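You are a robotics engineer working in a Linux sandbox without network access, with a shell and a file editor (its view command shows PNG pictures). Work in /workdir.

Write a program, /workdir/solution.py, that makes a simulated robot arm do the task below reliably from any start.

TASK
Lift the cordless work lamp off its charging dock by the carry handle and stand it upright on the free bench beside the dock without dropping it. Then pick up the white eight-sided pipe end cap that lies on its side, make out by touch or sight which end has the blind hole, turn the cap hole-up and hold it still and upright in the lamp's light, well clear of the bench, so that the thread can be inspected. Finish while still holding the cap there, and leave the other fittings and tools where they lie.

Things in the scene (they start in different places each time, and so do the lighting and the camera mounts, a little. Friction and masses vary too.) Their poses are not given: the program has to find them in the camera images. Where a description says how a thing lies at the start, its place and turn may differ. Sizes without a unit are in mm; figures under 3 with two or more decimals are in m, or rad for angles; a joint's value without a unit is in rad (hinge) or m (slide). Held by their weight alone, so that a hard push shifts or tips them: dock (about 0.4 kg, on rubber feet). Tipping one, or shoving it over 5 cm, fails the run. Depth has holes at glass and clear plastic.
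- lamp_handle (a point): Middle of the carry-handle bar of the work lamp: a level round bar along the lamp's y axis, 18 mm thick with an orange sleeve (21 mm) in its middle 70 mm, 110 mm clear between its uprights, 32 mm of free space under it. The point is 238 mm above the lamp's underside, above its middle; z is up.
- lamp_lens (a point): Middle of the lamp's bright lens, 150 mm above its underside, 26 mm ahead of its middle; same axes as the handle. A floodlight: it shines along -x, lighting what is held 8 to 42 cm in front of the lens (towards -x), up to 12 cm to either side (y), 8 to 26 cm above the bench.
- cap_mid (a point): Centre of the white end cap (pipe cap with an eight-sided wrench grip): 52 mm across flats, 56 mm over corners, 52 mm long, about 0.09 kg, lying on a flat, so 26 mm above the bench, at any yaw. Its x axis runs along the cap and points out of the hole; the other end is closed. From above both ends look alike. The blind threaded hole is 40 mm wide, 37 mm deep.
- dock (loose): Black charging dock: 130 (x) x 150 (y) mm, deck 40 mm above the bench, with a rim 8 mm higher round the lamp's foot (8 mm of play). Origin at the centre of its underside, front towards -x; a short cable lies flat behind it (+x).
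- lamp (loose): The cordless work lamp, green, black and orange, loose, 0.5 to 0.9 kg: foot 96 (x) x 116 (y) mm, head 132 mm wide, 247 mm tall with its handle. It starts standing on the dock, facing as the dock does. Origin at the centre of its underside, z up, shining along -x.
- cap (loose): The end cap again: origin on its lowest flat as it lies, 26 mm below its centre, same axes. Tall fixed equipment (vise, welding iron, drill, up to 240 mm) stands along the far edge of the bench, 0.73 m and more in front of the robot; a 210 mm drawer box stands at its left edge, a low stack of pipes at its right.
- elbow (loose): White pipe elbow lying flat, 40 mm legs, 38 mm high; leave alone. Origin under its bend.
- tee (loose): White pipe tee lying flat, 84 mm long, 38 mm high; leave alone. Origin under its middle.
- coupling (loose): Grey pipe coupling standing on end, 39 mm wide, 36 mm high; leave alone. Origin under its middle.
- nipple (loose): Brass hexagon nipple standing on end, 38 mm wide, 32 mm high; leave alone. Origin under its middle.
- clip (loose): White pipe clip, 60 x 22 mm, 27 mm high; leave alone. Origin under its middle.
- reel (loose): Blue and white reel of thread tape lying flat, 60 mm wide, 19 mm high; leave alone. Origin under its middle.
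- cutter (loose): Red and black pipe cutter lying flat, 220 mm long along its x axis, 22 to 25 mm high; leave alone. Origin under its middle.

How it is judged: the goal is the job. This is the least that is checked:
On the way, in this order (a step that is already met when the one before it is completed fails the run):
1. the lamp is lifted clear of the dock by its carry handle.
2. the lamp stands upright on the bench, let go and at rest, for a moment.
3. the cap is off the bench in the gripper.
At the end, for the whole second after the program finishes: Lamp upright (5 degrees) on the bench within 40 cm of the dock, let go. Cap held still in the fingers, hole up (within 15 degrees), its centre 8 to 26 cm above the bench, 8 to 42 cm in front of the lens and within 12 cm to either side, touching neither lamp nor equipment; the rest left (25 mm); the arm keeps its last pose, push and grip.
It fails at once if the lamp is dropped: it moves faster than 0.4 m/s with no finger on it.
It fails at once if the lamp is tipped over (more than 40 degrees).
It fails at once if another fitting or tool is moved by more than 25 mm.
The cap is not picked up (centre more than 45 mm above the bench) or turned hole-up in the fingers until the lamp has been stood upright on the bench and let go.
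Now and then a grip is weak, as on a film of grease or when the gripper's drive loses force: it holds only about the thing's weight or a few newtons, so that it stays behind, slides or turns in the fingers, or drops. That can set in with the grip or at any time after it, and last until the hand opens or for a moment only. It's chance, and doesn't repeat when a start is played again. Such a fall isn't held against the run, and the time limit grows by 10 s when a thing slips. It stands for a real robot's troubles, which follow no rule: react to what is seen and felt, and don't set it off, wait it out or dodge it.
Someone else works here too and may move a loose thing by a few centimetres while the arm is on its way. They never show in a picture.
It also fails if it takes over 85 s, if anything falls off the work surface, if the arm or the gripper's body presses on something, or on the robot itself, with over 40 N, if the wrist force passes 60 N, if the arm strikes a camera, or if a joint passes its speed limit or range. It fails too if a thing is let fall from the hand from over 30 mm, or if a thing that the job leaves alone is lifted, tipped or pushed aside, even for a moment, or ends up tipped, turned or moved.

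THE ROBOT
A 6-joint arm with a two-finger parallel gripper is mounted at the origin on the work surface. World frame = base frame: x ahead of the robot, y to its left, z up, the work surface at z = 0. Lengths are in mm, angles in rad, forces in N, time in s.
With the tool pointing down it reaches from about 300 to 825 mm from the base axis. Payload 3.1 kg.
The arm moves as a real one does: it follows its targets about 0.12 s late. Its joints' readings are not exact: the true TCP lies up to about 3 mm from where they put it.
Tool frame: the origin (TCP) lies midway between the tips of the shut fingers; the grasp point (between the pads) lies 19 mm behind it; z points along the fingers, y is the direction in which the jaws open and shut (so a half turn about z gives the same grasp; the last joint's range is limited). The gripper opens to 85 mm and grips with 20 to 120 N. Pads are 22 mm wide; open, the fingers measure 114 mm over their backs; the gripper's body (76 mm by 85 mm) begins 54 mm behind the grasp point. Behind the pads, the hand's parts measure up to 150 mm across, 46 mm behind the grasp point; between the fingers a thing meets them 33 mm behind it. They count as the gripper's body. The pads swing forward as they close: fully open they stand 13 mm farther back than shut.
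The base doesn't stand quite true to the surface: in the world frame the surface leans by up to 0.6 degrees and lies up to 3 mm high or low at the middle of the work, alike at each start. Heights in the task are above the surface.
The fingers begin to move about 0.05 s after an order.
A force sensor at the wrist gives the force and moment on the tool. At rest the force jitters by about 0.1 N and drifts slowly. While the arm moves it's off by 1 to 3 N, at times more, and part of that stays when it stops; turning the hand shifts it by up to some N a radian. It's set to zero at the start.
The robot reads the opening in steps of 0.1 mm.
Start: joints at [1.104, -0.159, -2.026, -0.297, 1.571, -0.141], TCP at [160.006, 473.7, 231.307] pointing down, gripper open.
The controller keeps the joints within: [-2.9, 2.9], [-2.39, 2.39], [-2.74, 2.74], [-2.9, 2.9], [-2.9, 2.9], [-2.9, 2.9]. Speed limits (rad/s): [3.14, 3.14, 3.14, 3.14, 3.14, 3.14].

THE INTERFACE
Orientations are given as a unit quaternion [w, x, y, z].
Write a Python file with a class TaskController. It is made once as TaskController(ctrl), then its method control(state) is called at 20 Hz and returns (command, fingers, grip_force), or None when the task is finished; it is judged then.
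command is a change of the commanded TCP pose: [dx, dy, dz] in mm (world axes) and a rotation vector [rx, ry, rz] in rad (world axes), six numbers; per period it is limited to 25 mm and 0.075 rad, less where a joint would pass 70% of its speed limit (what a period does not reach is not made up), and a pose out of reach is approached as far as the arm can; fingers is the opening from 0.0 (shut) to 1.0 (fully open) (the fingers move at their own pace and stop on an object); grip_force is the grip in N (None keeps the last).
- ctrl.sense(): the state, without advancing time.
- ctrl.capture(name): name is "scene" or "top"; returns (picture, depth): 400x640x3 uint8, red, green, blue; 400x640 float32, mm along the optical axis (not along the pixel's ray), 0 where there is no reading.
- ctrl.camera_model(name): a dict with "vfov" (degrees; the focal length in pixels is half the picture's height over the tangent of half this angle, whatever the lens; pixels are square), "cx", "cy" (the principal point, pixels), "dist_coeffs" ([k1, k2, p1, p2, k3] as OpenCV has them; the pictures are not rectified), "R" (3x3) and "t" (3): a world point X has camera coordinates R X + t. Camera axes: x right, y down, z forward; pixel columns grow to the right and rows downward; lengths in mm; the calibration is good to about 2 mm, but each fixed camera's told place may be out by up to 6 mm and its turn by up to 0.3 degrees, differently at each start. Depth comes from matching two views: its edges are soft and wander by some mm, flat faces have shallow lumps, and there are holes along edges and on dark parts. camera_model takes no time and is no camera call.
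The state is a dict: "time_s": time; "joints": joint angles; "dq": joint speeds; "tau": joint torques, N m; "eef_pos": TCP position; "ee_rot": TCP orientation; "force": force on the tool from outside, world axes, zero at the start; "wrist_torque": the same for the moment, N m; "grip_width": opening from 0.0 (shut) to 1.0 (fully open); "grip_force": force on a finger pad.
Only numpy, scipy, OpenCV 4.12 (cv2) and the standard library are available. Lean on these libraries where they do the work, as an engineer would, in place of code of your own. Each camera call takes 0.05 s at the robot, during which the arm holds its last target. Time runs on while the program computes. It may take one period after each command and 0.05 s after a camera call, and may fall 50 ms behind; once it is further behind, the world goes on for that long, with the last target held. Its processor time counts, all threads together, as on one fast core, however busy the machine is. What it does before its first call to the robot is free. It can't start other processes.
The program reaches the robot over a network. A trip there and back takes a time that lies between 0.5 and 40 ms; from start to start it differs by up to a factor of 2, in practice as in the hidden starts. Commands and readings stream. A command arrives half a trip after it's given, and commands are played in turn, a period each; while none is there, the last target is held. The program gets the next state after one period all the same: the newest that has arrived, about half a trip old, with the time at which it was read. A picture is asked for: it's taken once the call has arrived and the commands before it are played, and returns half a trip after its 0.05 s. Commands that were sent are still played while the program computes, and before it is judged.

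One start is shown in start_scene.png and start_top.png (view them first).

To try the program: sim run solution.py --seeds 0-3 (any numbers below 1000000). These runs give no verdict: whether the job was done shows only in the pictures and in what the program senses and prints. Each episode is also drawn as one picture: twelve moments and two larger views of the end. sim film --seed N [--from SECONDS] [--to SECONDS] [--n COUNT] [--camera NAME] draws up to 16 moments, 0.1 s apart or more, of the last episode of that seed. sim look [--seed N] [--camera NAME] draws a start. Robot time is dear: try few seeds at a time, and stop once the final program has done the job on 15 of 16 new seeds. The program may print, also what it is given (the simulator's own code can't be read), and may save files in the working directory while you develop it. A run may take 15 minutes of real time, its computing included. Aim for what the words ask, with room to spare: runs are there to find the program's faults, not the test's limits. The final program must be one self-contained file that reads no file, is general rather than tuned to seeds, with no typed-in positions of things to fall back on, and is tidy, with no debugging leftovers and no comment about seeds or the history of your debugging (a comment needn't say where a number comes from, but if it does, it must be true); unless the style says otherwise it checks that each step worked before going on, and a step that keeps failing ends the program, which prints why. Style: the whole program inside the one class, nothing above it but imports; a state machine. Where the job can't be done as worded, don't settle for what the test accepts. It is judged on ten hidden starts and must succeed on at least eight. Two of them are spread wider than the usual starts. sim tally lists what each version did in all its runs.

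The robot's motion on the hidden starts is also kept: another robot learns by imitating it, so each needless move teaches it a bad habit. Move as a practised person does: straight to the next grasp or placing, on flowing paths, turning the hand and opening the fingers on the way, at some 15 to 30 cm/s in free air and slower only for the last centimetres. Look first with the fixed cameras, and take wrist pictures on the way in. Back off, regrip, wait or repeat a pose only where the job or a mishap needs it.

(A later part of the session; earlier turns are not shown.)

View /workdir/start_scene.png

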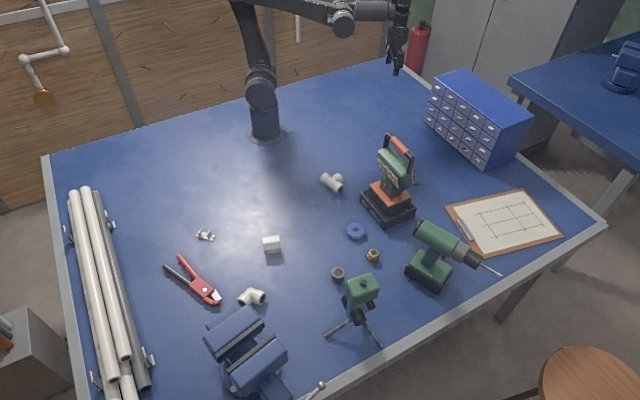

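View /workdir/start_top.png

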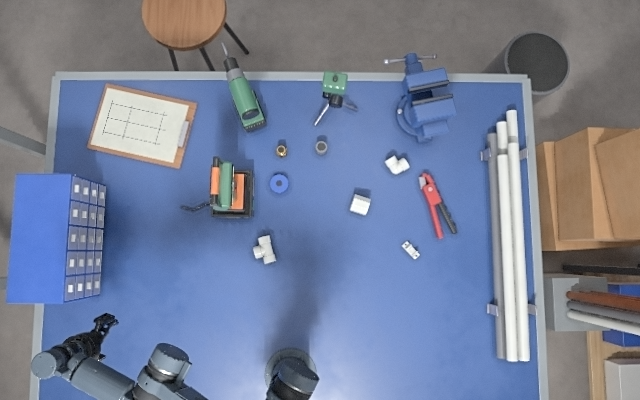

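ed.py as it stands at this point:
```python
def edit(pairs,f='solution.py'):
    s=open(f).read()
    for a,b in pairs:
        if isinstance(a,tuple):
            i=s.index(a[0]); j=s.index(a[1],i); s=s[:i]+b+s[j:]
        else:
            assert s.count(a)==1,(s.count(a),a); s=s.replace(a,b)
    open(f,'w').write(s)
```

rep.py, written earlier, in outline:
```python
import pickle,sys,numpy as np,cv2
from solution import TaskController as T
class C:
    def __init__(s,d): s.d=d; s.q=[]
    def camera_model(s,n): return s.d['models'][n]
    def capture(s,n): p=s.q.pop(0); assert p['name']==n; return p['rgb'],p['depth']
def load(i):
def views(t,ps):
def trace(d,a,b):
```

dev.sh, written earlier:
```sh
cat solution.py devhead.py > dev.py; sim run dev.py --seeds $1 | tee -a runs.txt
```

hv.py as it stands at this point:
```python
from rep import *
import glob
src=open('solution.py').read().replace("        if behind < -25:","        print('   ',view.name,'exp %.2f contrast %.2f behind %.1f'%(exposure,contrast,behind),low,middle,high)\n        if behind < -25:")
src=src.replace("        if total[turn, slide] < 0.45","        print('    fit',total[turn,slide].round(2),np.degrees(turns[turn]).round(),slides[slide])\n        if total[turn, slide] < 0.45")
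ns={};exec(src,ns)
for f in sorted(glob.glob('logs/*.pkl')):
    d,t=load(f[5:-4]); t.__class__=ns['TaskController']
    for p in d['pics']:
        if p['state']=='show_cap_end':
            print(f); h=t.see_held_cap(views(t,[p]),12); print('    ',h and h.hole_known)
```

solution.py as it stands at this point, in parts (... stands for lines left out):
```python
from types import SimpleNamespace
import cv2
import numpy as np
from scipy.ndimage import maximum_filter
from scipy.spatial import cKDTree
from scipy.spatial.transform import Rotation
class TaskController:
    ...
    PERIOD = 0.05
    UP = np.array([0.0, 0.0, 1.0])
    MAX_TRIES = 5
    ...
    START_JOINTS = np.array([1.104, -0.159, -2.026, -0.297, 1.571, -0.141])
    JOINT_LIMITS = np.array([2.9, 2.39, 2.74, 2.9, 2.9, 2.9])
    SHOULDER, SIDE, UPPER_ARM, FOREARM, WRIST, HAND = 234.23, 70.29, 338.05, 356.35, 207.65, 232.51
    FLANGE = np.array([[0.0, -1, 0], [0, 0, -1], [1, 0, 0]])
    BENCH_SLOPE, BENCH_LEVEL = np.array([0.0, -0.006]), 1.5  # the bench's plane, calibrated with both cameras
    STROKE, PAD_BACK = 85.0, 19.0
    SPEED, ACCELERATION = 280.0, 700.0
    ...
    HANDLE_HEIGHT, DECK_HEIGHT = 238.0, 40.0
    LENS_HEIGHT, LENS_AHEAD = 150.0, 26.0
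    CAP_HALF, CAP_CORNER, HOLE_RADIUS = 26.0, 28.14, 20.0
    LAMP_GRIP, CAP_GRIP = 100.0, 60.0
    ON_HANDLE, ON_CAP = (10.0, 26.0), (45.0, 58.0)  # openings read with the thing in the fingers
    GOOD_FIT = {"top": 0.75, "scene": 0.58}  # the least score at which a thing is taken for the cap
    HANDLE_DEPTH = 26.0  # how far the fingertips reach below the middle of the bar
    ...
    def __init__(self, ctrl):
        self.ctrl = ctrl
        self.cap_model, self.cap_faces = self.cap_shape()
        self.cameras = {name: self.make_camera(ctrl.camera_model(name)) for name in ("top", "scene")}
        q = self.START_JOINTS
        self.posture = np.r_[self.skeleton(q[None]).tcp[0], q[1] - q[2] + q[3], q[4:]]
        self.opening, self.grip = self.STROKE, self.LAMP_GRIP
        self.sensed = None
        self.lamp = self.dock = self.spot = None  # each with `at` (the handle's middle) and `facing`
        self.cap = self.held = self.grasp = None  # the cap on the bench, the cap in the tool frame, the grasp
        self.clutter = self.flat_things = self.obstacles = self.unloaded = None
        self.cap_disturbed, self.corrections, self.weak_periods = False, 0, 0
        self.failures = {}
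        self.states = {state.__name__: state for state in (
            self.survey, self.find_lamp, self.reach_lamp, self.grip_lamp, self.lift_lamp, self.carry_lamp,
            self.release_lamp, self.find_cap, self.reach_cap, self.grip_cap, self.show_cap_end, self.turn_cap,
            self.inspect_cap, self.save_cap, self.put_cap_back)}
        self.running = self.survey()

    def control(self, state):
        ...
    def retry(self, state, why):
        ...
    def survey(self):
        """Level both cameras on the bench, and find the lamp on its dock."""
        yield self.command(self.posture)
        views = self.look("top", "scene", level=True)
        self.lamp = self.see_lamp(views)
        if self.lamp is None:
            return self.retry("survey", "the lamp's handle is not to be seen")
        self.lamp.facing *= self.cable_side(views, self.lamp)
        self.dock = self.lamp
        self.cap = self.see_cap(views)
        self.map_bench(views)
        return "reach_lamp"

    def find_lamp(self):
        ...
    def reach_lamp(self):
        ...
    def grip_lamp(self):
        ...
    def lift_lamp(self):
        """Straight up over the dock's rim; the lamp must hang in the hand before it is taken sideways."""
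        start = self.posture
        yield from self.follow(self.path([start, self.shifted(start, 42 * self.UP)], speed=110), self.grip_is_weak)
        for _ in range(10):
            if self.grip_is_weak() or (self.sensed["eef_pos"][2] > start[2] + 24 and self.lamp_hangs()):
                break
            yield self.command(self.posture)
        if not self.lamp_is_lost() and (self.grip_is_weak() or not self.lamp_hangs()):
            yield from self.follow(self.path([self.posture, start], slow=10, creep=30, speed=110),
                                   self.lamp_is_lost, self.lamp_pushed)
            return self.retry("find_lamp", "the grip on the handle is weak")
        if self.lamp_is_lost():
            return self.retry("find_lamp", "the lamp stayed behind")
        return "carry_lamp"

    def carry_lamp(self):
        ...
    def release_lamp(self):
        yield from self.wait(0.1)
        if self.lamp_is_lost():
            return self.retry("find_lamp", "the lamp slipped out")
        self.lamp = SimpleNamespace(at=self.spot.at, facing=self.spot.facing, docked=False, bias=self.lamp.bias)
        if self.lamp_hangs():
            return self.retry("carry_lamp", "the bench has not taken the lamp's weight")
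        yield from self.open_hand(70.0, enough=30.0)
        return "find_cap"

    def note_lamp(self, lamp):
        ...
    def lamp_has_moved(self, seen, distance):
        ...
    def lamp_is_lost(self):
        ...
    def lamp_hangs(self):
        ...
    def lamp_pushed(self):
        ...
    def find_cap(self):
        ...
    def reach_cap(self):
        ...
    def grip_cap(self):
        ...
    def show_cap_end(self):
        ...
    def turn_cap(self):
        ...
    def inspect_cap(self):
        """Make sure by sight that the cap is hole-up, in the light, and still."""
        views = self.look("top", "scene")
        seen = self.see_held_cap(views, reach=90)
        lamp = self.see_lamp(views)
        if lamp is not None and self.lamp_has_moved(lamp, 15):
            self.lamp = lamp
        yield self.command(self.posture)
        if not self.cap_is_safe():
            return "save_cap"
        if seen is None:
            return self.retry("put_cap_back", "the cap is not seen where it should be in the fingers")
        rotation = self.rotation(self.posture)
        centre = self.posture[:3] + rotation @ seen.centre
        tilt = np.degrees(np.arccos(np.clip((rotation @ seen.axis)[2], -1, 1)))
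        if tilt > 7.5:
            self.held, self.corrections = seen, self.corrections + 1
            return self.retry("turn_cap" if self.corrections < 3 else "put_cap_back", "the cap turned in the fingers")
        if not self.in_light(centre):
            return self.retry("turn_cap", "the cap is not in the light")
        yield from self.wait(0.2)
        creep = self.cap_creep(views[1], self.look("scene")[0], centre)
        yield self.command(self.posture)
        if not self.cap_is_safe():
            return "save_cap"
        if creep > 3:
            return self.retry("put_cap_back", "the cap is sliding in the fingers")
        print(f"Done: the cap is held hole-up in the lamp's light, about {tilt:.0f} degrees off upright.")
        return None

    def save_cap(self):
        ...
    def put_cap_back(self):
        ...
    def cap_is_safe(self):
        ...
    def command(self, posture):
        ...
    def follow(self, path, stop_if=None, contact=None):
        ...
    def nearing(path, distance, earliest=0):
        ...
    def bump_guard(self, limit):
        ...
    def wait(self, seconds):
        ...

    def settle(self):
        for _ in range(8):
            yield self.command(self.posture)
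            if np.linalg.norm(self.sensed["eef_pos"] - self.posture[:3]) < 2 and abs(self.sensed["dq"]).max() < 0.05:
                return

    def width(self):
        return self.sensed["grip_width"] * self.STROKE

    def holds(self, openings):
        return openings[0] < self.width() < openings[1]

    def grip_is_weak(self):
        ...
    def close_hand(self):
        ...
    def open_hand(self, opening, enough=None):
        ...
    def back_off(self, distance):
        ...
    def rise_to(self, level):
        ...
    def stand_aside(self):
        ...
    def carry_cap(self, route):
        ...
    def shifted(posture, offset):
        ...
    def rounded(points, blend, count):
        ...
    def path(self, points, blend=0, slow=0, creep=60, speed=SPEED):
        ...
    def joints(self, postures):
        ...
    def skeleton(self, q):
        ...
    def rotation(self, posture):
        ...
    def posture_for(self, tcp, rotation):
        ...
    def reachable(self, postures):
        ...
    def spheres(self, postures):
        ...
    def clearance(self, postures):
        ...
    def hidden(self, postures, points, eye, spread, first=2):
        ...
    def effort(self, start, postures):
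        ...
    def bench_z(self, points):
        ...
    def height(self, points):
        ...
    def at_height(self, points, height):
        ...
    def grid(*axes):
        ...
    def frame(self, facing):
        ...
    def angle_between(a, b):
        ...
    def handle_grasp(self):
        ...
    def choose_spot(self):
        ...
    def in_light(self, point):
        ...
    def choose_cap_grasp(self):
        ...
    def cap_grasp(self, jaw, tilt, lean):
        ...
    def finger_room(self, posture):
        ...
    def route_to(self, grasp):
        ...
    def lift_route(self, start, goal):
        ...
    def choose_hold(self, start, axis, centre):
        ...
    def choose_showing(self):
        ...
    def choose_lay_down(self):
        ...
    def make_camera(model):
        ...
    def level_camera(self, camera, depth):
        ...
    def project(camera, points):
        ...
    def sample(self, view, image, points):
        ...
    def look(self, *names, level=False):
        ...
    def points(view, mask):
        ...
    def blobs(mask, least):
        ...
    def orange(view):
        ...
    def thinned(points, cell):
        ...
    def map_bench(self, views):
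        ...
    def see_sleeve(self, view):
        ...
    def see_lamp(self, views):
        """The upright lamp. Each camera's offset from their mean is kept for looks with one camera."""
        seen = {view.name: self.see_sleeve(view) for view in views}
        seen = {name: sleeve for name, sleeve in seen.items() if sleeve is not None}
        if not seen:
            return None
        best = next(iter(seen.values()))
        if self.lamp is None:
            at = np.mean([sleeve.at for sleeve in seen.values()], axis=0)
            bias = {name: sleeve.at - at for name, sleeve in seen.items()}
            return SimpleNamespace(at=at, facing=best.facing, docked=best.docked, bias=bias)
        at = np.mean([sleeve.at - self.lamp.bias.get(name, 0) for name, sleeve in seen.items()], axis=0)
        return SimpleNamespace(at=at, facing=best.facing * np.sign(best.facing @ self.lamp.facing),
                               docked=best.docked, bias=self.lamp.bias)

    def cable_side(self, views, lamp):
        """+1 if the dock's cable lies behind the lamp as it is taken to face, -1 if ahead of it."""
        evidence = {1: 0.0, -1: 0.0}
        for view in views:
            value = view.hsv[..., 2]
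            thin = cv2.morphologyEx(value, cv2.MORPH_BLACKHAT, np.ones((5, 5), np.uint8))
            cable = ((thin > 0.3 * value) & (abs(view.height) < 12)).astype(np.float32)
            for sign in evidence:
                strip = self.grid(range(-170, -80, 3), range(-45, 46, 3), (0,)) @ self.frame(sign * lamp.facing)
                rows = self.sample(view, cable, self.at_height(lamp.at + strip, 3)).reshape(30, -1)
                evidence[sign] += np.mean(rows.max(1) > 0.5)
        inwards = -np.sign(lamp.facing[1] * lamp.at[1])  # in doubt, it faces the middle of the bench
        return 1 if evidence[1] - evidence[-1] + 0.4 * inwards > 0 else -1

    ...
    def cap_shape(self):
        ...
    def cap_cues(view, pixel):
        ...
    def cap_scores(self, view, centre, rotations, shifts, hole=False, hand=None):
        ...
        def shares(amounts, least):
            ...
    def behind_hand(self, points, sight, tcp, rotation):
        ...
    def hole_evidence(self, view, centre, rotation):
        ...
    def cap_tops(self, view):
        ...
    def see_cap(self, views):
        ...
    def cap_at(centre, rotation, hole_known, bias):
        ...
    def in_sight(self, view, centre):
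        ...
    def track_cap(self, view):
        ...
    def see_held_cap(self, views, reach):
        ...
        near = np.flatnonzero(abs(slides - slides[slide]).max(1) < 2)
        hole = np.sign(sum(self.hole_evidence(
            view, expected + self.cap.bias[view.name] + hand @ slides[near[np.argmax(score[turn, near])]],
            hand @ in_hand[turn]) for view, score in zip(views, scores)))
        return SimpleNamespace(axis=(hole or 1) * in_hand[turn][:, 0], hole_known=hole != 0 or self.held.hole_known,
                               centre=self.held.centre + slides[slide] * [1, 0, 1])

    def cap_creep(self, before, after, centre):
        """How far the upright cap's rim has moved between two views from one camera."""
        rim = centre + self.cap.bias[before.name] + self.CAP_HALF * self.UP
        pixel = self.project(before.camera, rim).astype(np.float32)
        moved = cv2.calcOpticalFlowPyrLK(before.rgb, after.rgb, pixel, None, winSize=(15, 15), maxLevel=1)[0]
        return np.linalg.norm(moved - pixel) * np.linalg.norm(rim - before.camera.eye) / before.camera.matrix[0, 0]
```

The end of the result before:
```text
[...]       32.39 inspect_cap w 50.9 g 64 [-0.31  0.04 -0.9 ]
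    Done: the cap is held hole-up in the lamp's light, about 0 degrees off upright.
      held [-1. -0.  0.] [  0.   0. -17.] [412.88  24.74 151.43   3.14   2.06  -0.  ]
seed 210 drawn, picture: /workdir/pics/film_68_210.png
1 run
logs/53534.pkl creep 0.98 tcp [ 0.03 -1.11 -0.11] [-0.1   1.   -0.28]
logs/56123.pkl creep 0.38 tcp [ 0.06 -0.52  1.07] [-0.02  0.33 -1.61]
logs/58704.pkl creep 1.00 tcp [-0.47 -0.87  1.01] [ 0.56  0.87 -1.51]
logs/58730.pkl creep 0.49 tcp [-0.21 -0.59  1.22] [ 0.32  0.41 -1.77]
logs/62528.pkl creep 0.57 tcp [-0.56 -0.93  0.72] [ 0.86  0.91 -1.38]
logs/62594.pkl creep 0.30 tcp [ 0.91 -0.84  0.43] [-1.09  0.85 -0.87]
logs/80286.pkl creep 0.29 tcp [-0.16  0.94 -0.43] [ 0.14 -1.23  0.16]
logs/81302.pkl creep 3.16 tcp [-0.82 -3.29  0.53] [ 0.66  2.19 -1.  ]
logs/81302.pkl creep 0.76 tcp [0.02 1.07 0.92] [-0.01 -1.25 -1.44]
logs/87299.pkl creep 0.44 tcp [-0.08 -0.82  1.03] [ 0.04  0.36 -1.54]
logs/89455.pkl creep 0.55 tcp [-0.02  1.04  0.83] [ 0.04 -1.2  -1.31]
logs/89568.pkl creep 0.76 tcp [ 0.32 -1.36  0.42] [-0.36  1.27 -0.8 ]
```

```bash
cd /workdir; python3 rep.py t 81302 22 23.4 | cut -c1-75; grep -A22 'id 81302' runs.txt | head -24
```

View /workdir/pics/part_0_210.png

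```text
22.04 turn_cap [410.22 -83.64 145.13] [ 0.97 -8.44 -6.9 ] F [-1.02 -1.32 -1
22.09 turn_cap [410.03 -80.03 145.77] [ 0.79 -4.84 -6.26] F [-0.1   0.09 -1
22.14 turn_cap [410.02 -77.28 146.42] [ 0.78 -2.09 -5.61] F [-0.12 -0.37 -1
22.19 turn_cap [409.86 -75.11 147.47] [ 0.61  0.08 -4.56] F [-0.12  0.65 -1
22.24 turn_cap [409.83 -73.65 148.46] [ 0.59  1.54 -3.57] F [-0.28  0.49 -0
22.29 turn_cap [409.99 -72.79 149.38] [ 0.75  2.4  -2.65] F [ 0.02  0.33 -0
22.34 turn_cap [410.12 -72.31 150.06] [ 0.88  2.88 -1.96] F [ 0.25  0.39 -0
22.39 turn_cap [410.09 -72.36 150.52] [ 0.85  2.84 -1.51] F [ 0.29  0.24 -0
22.44 turn_cap [410.   -72.68 150.81] [ 0.76  2.51 -1.22] F [ 0.   -0.09 -0
22.49 inspect_cap [409.9  -73.   151.03] [ 0.66  2.19 -1.  ] F [ 0.06 -0.03
22.70 inspect_cap [409.46 -74.67 151.42] [ 0.22  0.53 -0.61] F [ 0.04 -0.27
22.75 inspect_cap [409.36 -75.08 151.46] [ 0.12  0.11 -0.56] F [-0.34 -0.12
22.80 inspect_cap [409.27 -75.49 151.5 ] [ 0.03 -0.29 -0.53] F [-0.27 -0.19
22.85 inspect_cap [409.18 -75.89 151.53] [-0.07 -0.69 -0.5 ] F [ 0.01 -0.25
22.90 inspect_cap [409.09 -76.29 151.56] [-0.15 -1.09 -0.47] F [-0.11 -0.09
23.03 put_cap_back [408.87 -77.32 151.61] [-0.31 -2.03 -0.09] F [ 0.02 -0.0
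23.08 put_cap_back [408.79 -77.7  151.61] [-0.33 -2.3   0.26] F [ 0.09  0.1
23.13 put_cap_back [408.72 -78.07 151.62] [-0.29 -2.47  0.91] F [ 0.09  0.2
23.18 put_cap_back [408.8  -78.58 151.29] [-0.02 -2.68  1.56] F [-0.93  0.0
23.23 put_cap_back [409.18 -79.12 149.73] [ 0.59 -2.82  1.3 ] F [-0.65 -0.3
23.28 put_cap_back [409.02 -79.25 148.52] [ 0.71 -2.46  1.67] F [-0.37 -0.1
23.33 put_cap_back [408.9  -79.24 147.6 ] [ 0.92 -1.89  2.62] F [-0.03 -0.2
23.38 put_cap_back [408.71 -79.53 146.51] [ 1.12 -1.52  3.68] F [ 0.04  0.3
    id 81302
      0.00 survey w 85.0 g 0 [0. 0. 0.]
      0.09 reach_lamp w 85.0 g 0 [ 0.11  0.01 -0.03] [615.32 289.46 277.77] [ 0.12 -0.99  0.  ] [435.32 269.46 237.88]
      3.42 grip_lamp w 70.0 g 0 [-0.18 -0.48  0.2 ]
      4.12 lift_lamp w 15.6 g 97 [0.37 0.38 2.15]
    4.6 s: the grip on the handle is weak; going on with find_lamp.
      4.58 find_lamp w 17.2 g 14 [-0.17  0.34  0.96]
      6.03 reach_lamp w 85.0 g 0 [ 0.04  0.02 -0.05] [613.53 288.8  277.77] [ 0.02 -1.    0.  ] [433.53 288.8  237.77]
      7.38 grip_lamp w 70.0 g 0 [-0.32 -0.17  0.5 ]
      8.08 lift_lamp w 15.7 g 95 [-0.79 -0.67  2.47]
    8.5 s: the grip on the handle is weak; going on with find_lamp.
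      8.53 find_lamp w 17.4 g 12 [0.59 0.   0.92]
      9.98 reach_lamp w 85.0 g 0 [ 0.21 -0.02 -0.35] [613.86 287.53 277.76] [-0.04 -1.    0.  ] [433.86 287.53 237.77]
      11.34 grip_lamp w 70.0 g 0 [-0.11  0.45  0.38]
      12.04 lift_lamp w 15.6 g 96 [1.7  0.16 1.05]
      12.59 carry_lamp w 15.6 g 97 [ 0.76 -0.2  -5.4 ]
      14.79 release_lamp w 15.6 g 98 [-1.21 -1.02  1.61]
      15.09 reach_cap w 32.5 g 0 [-0.23 -0.23  0.58] [ 441.27 -279.88   29.18] [-0.67  0.74  0.  ] True [ 441.27 -279.88   12.18    1.57    1.57    0.14] 82.0
    18.2 s: the cap has been moved; going on with reach_cap.
      19.44 grip_cap w 82.0 g 0 [ 0.51  0.43 -0.3 ]
      19.99 turn_cap w 50.7 g 65 [ 0.55 -0.   -0.66] [-1. -0.  0.] [  0.   0. -17.]
      22.49 inspect_cap w 50.7 g 65 [ 0.06 -0.03 -0.59]
    23.0 s: the cap is sliding in the fingers; going on with put_cap_back.
```

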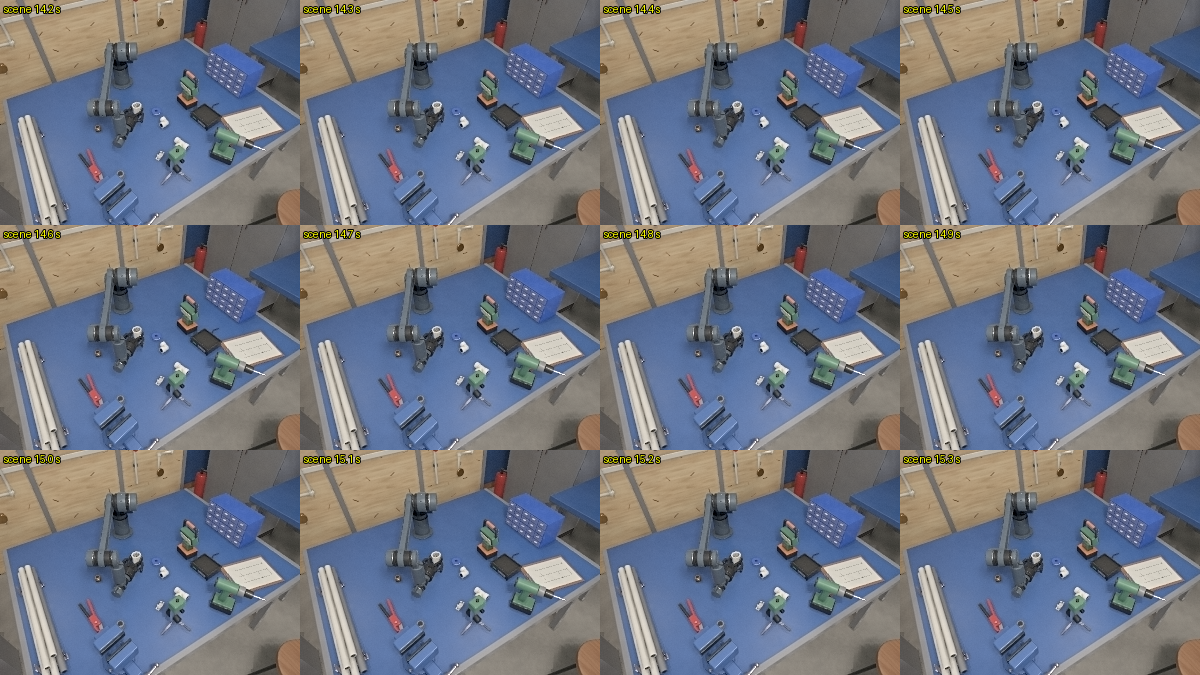

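```bash
cd /workdir; cat > e14.py <<'E'
from ed import edit
edit([
("""        yield self.command(self.posture)
        if not self.cap_is_safe():
            return "save_cap"
        if seen is None:""","""        yield self.command(self.posture)
        hand_was = self.sensed["eef_pos"]
        if not self.cap_is_safe():
            return "save_cap"
        if seen is None:"""),
("""        yield from self.wait(0.2)
        creep = self.cap_creep(views[1], self.look("scene")[0], centre)
""","""        yield from self.come_to_rest()
        creep = self.cap_creep(views[1], self.look("scene")[0], centre, self.sensed["eef_pos"] - hand_was)
"""),
("    def width(self):",'''    def come_to_rest(self):
        """Hold the target until the hand has all but stopped creeping."""
        trail = [self.sensed["eef_pos"]]
        for _ in range(25):
            yield self.command(self.posture)
            trail.append(self.sensed["eef_pos"])
            if len(trail) > 4 and np.linalg.norm(trail[-1] - trail[-5]) < 0.8:
                return

    def width(self):'''),
("def cap_creep(self, before, after, centre):","def cap_creep(self, before, after, centre, hand_shift):"),
("has moved between two views from one camera.","has moved relative to the hand between two views from one camera."),
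("        return np.linalg.norm(moved - pixel) * np","        slip = moved - self.project(before.camera, rim + hand_shift)\n        return np.linalg.norm(slip) * np"),
(("        best = next(iter(seen.values()))","    def cable_side"),'''        first, best = next(iter(seen.items()))
        if self.lamp is None:
            at = np.mean([sleeve.at for sleeve in seen.values()], axis=0)
            self.sleeve_bias = {name: (sleeve.at - at, np.arcsin(np.cross(sleeve.facing, best.facing)[2])
                                       * np.sign(sleeve.facing @ best.facing)) for name, sleeve in seen.items()}
            return SimpleNamespace(at=at, facing=best.facing, docked=best.docked)
        bias = {name: self.sleeve_bias.get(name, (0, 0)) for name in seen}
        at = np.mean([sleeve.at - bias[name][0] for name, sleeve in seen.items()], axis=0)
        facing = Rotation.from_rotvec(bias[first][1] * self.UP).apply(best.facing)
        return SimpleNamespace(at=at, facing=facing * np.sign(facing @ self.lamp.facing), docked=best.docked)

'''),
("Each camera's offset from their mean is kept for looks with one camera.","Each camera's shift and turn at the first look are kept for looks with one camera."),
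("docked=False, bias=self.lamp.bias)","docked=False)"),
("        self.failures = {}\n","        self.failures, self.sleeve_bias = {}, {}\n"),
])
E
python3 e14.py; awk 'length>120' solution.py; grep -n "lamp.bias" solution.py; python3 - <<'E'
from rep import *
import glob
for f in sorted(glob.glob('logs/*.pkl')):
    d,t=load(f[5:-4]); P=d['pics']; V=views(t,P[:2]); t.lamp=None; L=t.see_lamp(V); o=[]
    for k,p in enumerate(P):
        if p['state']=='reach_lamp' or (p['state']=='reach_cap' and p['name']=='scene'):
            l=t.see_lamp(views(t,[p])); o.append(l and round(float(np.degrees(t.angle_between(l.facing,t.lamp.facing))),1))
        if p['state']=='inspect_cap' and p['name']==P[k-1]['name']=='scene':
            a=views(t,[P[k-1]])[0]; b=views(t,[p])[0]; c=t.posture[:3]+t.rotation(t.posture)@t.held.centre
            o.append('creep %.1f'%t.cap_creep(a,b,c,p['sensed']['eef_pos']-P[k-1]['sensed']['eef_pos']))
    print(f,o)
E
sim run solution.py --seeds 300-307 | tee final3.txt | grep -v drawn
```

```text
logs/106633.pkl [0.9, 1.4, 2.4]
logs/53534.pkl [0.3, 1.7, 'creep 0.2']
logs/56123.pkl [0.6, 0.6, 1.4, 1.3, 0.9, 'creep 0.4']
logs/58704.pkl [-0.6, 1.8, 'creep 0.4']
logs/58730.pkl [-1.9, -4.6, 'creep 0.6']
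logs/62528.pkl [1.2, 5.9, 'creep 0.6']
logs/62594.pkl [0.6, -0.9, 'creep 0.4']
logs/65761.pkl [-3.0, -1.8, -0.6, -0.8]
logs/69339.pkl [-0.5, -1.6]
logs/71614.pkl [0.8, -0.2, 0.6]
logs/76880.pkl [-0.2, 1.3]
logs/80286.pkl [-0.1, 4.2, 'creep 0.5']
logs/81302.pkl [1.2, -2.0, 'creep 0.4', 'creep 0.7']
logs/87299.pkl [2.4, 0.7, 'creep 0.9']
logs/89455.pkl [1.4, -6.0, 'creep 0.8']
logs/89568.pkl [0.2, -6.6, -5.0, 'creep 0.3']
logs/90834.pkl [0.3, 2.2, 2.7]
logs/95804.pkl [0.3]
seed 300: ran (16.31 s, 0.05 s of it while the program computed)
  peaks (forces smoothed over 0.04 s; joint_speed as a share of its limit): {'wrist_N': 10.22, 'joint_speed': 0.38}; upsets: ['cap was moved 15 mm at 9.3 s']
  printed:
    9.8 s: the cap has been moved; going on with reach_cap.
    Done: the cap is held hole-up in the lamp's light, about 0 degrees off upright.
seed 301: ran (16.03 s, 0.08 s of it while the program computed)
  peaks (forces smoothed over 0.04 s; joint_speed as a share of its limit): {'wrist_N': 14.54, 'joint_speed': 0.32}; upsets: ['cap was moved 23 mm at 9.4 s']
  printed:
    9.8 s: the cap has been moved; going on with reach_cap.
    Done: the cap is held hole-up in the lamp's light, about 0 degrees off upright.
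seed 302: ran (17.89 s)
  peaks (forces smoothed over 0.04 s; joint_speed as a share of its limit): {'wrist_N': 12.05, 'joint_speed': 0.53}; upsets: ['cap was moved 35 mm at 9.3 s']
  printed:
    9.8 s: the cap has been moved; going on with reach_cap.
    13.1 s: the grip on the cap is weak; going on with grip_cap.
    Done: the cap is held hole-up in the lamp's light, about 0 degrees off upright.
seed 303: ran (19.0 s, 0.23 s of it while the program computed)
  peaks (forces smoothed over 0.04 s; joint_speed as a share of its limit): {'wrist_N': 15.4, 'joint_speed': 0.53}
  printed:
    Done: the cap is held hole-up in the lamp's light, about 3 degrees off upright.
seed 304: ran (15.38 s, 0.12 s of it while the program computed)
  peaks (forces smoothed over 0.04 s; joint_speed as a share of its limit): {'wrist_N': 10.78, 'joint_speed': 0.54}
  printed:
    Done: the cap is held hole-up in the lamp's light, about 0 degrees off upright.
seed 305: ran (16.29 s, 0.07 s of it while the program computed)
  peaks (forces smoothed over 0.04 s; joint_speed as a share of its limit): {'wrist_N': 11.92, 'joint_speed': 0.45}; upsets: ['cap was moved 32 mm at 9.0 s']
  printed:
    9.8 s: the cap has been moved; going on with reach_cap.
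    Done: the cap is held hole-up in the lamp's light, about 0 degrees off upright.
seed 306: ran (16.07 s, 0.05 s of it while the program computed)
  peaks (forces smoothed over 0.04 s; joint_speed as a share of its limit): {'wrist_N': 12.28, 'joint_speed': 0.53}; upsets: ['cap was moved 31 mm at 9.0 s']
  printed:
    9.7 s: the cap has been moved; going on with reach_cap.
    Done: the cap is held hole-up in the lamp's light, about 0 degrees off upright.
seed 307: ran (18.36 s, 0.14 s of it while the program computed)
  peaks (forces smoothed over 0.04 s; joint_speed as a share of its limit): {'wrist_N': 9.28, 'joint_speed': 0.53}
  printed:
    Done: the cap is held hole-up in the lamp's light, about 0 degrees off upright.
8 run
```

```bash
cd /workdir; sim run solution.py --seeds 308-315 | tee -a final3.txt | grep -v drawn; python3 - <<'E'
import re,cv2,numpy as np
F=re.findall(r'seed (\d+) drawn, picture: (\S+)',open('final3.txt').read())
T=[]
for s,f in F:
    im=cv2.imread(f); a=cv2.resize(im[675:1125],(800,300),interpolation=cv2.INTER_AREA); cv2.putText(a,s,(5,40),0,.8,(0,255,255),2); T.append(a)
for k in (0,8): cv2.imwrite(f'end{k}.png',np.vstack([np.hstack(T[i:i+2]) for i in range(k,k+8,2)]))
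E
sim tally solution.py; grep -n -i "seed\|debug\|open(" solution.py; wc -l solution.py
```

View /workdir/end0.png

View /workdir/end8.png

```text
seed 308: ran (30.02 s, 0.1 s of it while the program computed)
  peaks (forces smoothed over 0.04 s; joint_speed as a share of its limit): {'wrist_N': 17.99, 'joint_speed': 0.54}; upsets: ['cap was moved 21 mm at 10.0 s']
  printed:
    10.7 s: the cap has been moved; going on with reach_cap.
    14.6 s: the cap slipped out; going on with find_cap.
    17.7 s: the grip on the cap is weak; going on with put_cap_back.
    23.0 s: the cap is not to be seen; going on with find_cap.
    Done: the cap is held hole-up in the lamp's light, about 0 degrees off upright.
seed 309: ran (18.57 s, 0.12 s of it while the program computed)
  peaks (forces smoothed over 0.04 s; joint_speed as a share of its limit): {'wrist_N': 9.22, 'joint_speed': 0.53}
  printed:
    Done: the cap is held hole-up in the lamp's light, about 0 degrees off upright.
seed 310: ran (16.67 s, 0.21 s of it while the program computed)
  peaks (forces smoothed over 0.04 s; joint_speed as a share of its limit): {'wrist_N': 11.3, 'joint_speed': 0.54}
  printed:
    Done: the cap is held hole-up in the lamp's light, about 0 degrees off upright.
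seed 311: ran (16.57 s, 0.15 s of it while the program computed)
  peaks (forces smoothed over 0.04 s; joint_speed as a share of its limit): {'wrist_N': 13.05, 'joint_speed': 0.54}
  printed:
    Done: the cap is held hole-up in the lamp's light, about 0 degrees off upright.
seed 312: ran (19.55 s, 0.28 s of it while the program computed)
  peaks (forces smoothed over 0.04 s; joint_speed as a share of its limit): {'wrist_N': 13.14, 'joint_speed': 0.53}; upsets: ['cap was moved 31 mm at 10.1 s']
  printed:
    10.4 s: the cap has been moved; going on with reach_cap.
    Done: the cap is held hole-up in the lamp's light, about 6 degrees off upright.
seed 313: ran (18.2 s, 0.22 s of it while the program computed)
  peaks (forces smoothed over 0.04 s; joint_speed as a share of its limit): {'wrist_N': 11.79, 'joint_speed': 0.48}; upsets: ['cap was moved 16 mm at 9.5 s']
  printed:
    10.3 s: the cap has been moved; going on with reach_cap.
    Done: the cap is held hole-up in the lamp's light, about 3 degrees off upright.
seed 314: ran (16.22 s, 0.07 s of it while the program computed)
  peaks (forces smoothed over 0.04 s; joint_speed as a share of its limit): {'wrist_N': 11.39, 'joint_speed': 0.54}; upsets: ['cap was moved 18 mm at 9.7 s']
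  printed:
    10.2 s: the cap has been moved; going on with reach_cap.
    Done: the cap is held hole-up in the lamp's light, about 0 degrees off upright.
seed 315: ran (18.02 s, 0.11 s of it while the program computed)
  peaks (forces smoothed over 0.04 s; joint_speed as a share of its limit): {'wrist_N': 11.13, 'joint_speed': 0.38}
  printed:
    Done: the cap is held hole-up in the lamp's light, about 0 degrees off upright.
8 run
version 1, grab.py: 16 runs, on seeds 0-15; peak wrist force 0 N, highest fall 0 mm, largest shift of a thing to be left alone 0 mm
version 2, kin.py: 1 runs, on seeds 1; peak wrist force 3 N, highest fall 0 mm, largest shift of a thing to be left alone 0 mm
version 3, dev.py: 3 runs, on seeds 0-2; peak wrist force 12 N, highest fall 0 mm, largest shift of a thing to be left alone 0 mm
version 4, dev.py: 6 runs, on seeds 3-8; peak wrist force 16 N, highest fall 0 mm, largest shift of a thing to be left alone 0 mm
version 5, dev.py: 6 runs, on seeds 9-14; peak wrist force 14 N, highest fall 0 mm, largest shift of a thing to be left alone 0 mm
version 6, devf.py: 6 runs, on seeds 1,4,6,10-11,14; peak wrist force 31 N, highest fall 53 mm, largest shift of a thing to be left alone 0 mm
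version 7, devf.py: 3 runs, on seeds 1,4,14; peak wrist force 21 N, highest fall 0 mm, largest shift of a thing to be left alone 0 mm
version 8, solution.py: 8 runs, on seeds 100-107; peak wrist force 13 N, highest fall 0 mm, largest shift of a thing to be left alone 0 mm
version 9, dev.py: 2 runs, on seeds 103,107; peak wrist force 13 N, highest fall 0 mm, largest shift of a thing to be left alone 0 mm
version 10, solution.py: 16 runs, on seeds 200-215; peak wrist force 15 N, highest fall 0 mm, largest shift of a thing to be left alone 0 mm
version 11, dev.py: 1 runs, on seeds 210; peak wrist force 16 N, highest fall 0 mm, largest shift of a thing to be left alone 0 mm
version 12, solution.py as it stands: 16 runs, on seeds 300-315; peak wrist force 18 N, highest fall 1 mm, largest shift of a thing to be left alone 0 mm
1155 solution.py
```

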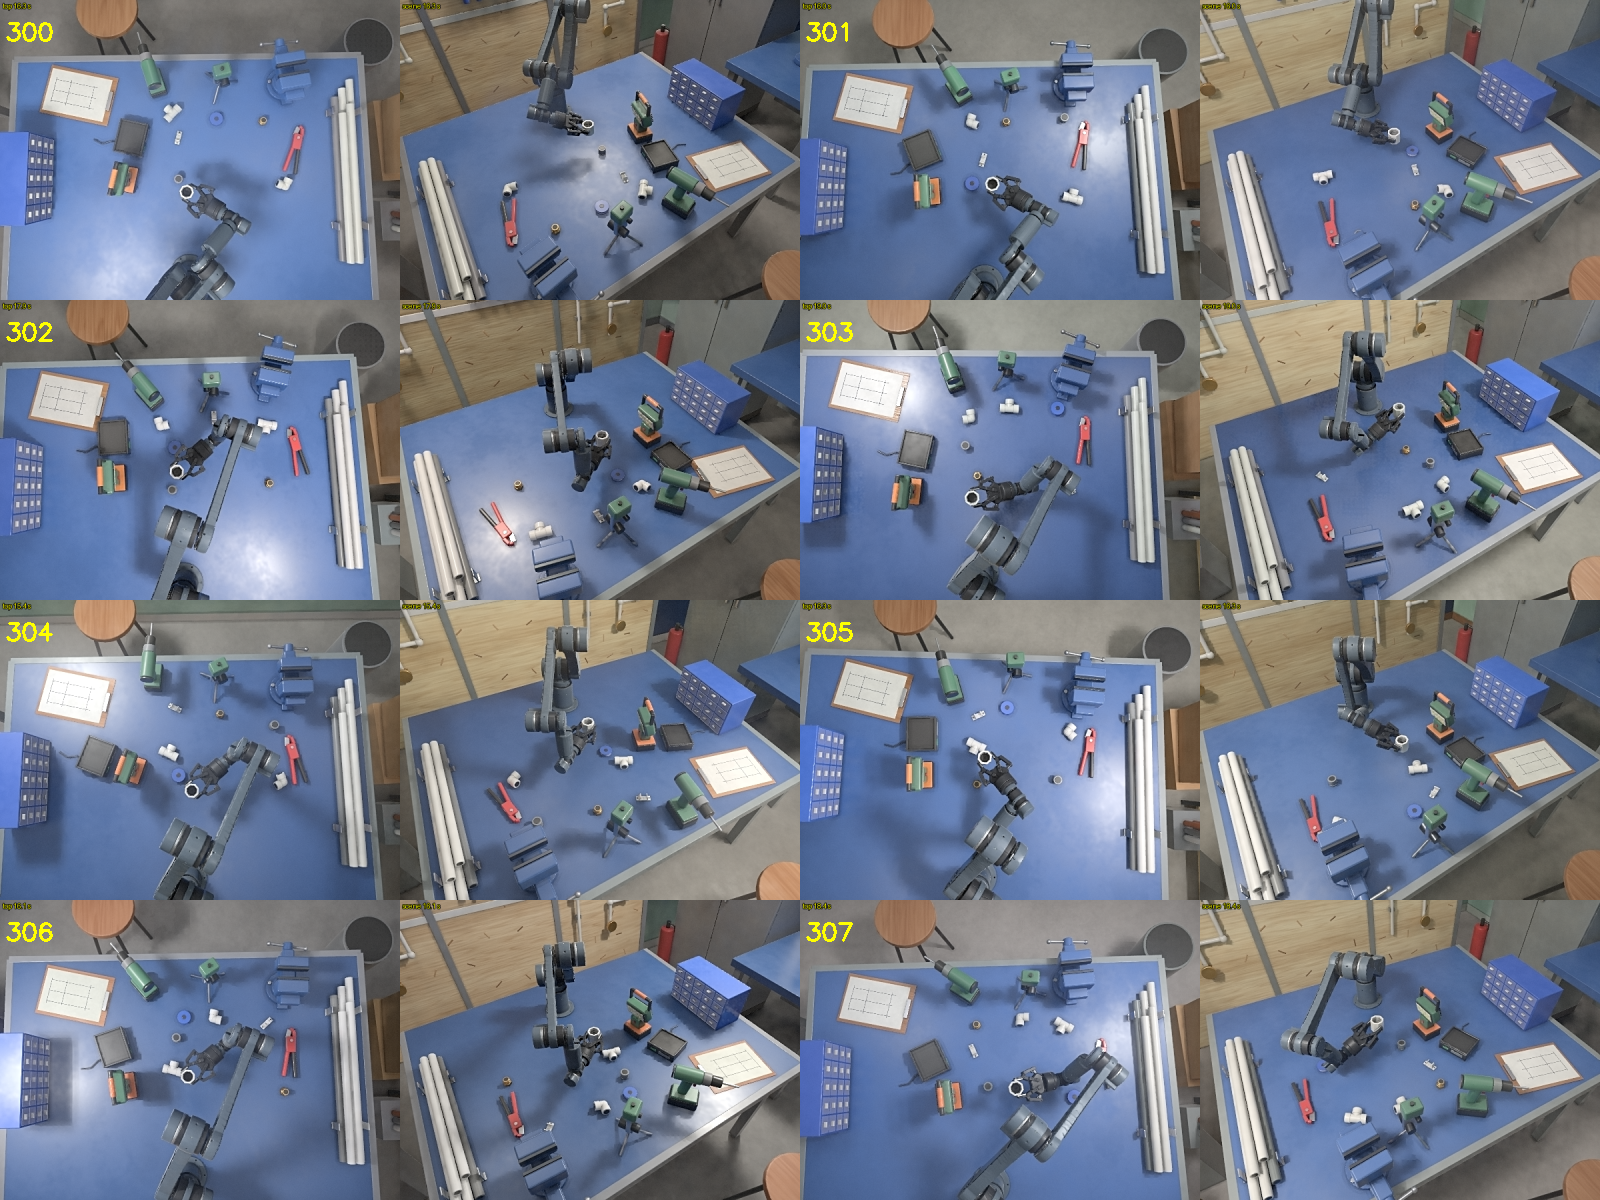

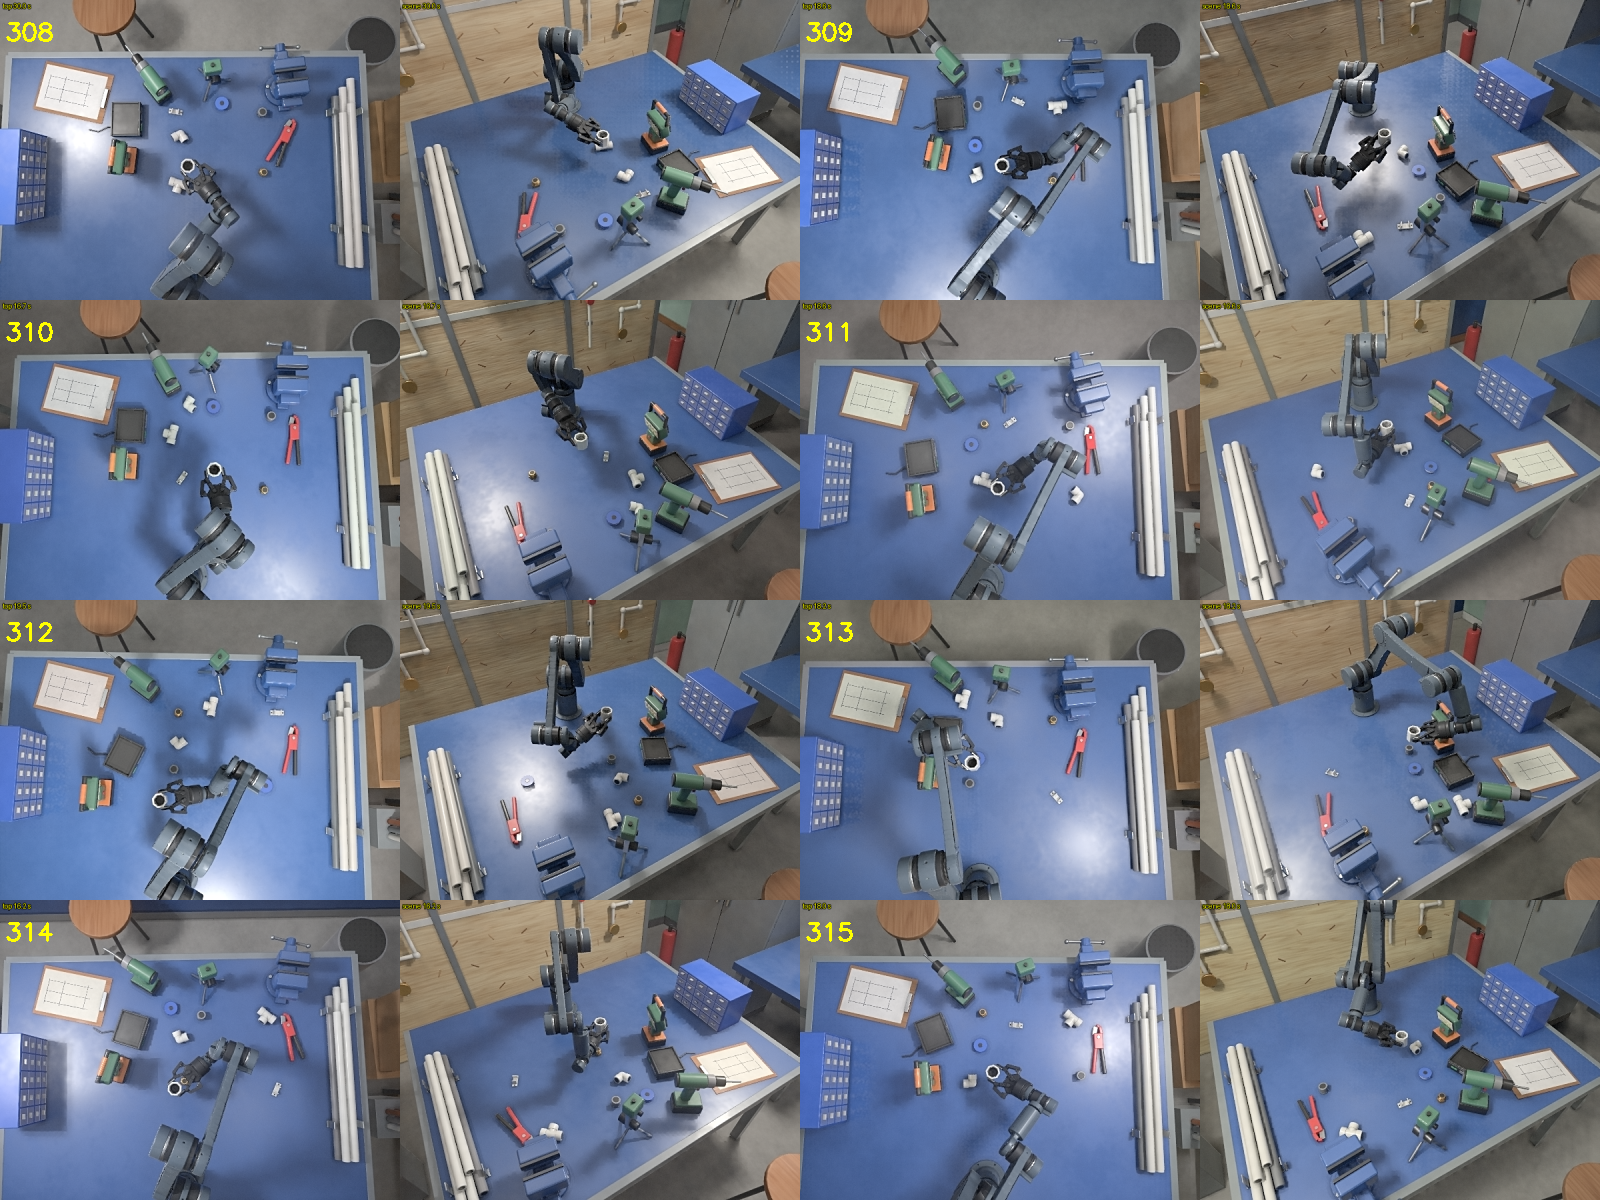

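```bash
cd /workdir; cp $(grep 'seed 313 drawn' final3.txt | awk '{print $NF}') o.png; mkdir -p dev_files; mv e[0-9]*.py v[0-9].py per.py kin.py kin.pkl fitk.py grab.py ih.py hs*.py hv.py st.py sl.py sp.py near.py wide.py chk.py off.py rep.py util.py ed.py fault.py dev*.py dev.sh data logs *.txt top?.png scene?.png o2.png end?.png dev_files/; ls
```

View /workdir/o.png

```text
dev_files
o.png
pics
solution.py
start_scene.png
start_top.png
```

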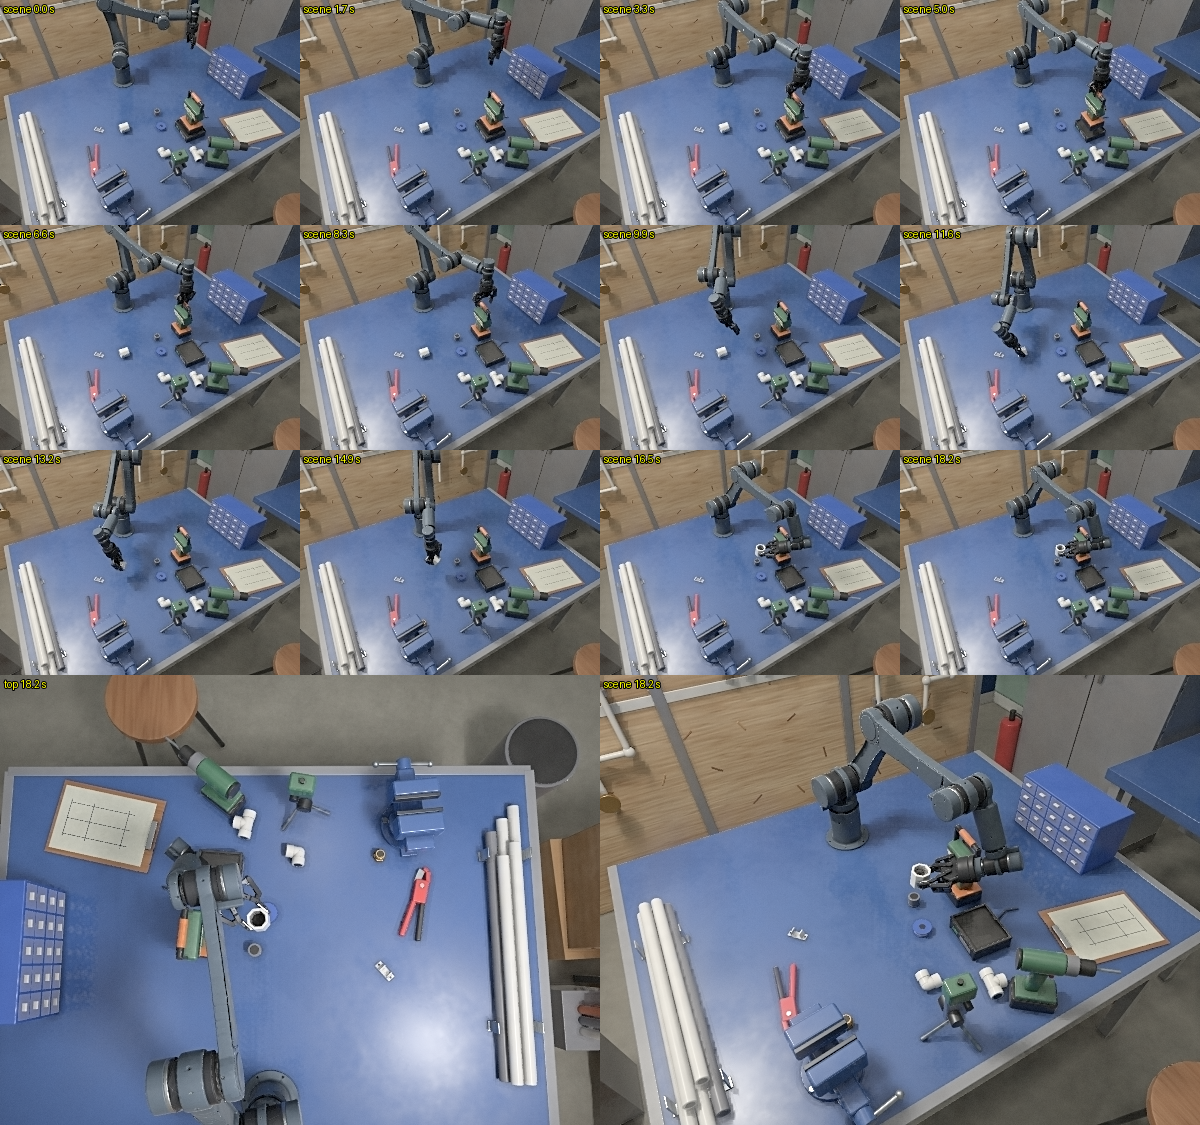

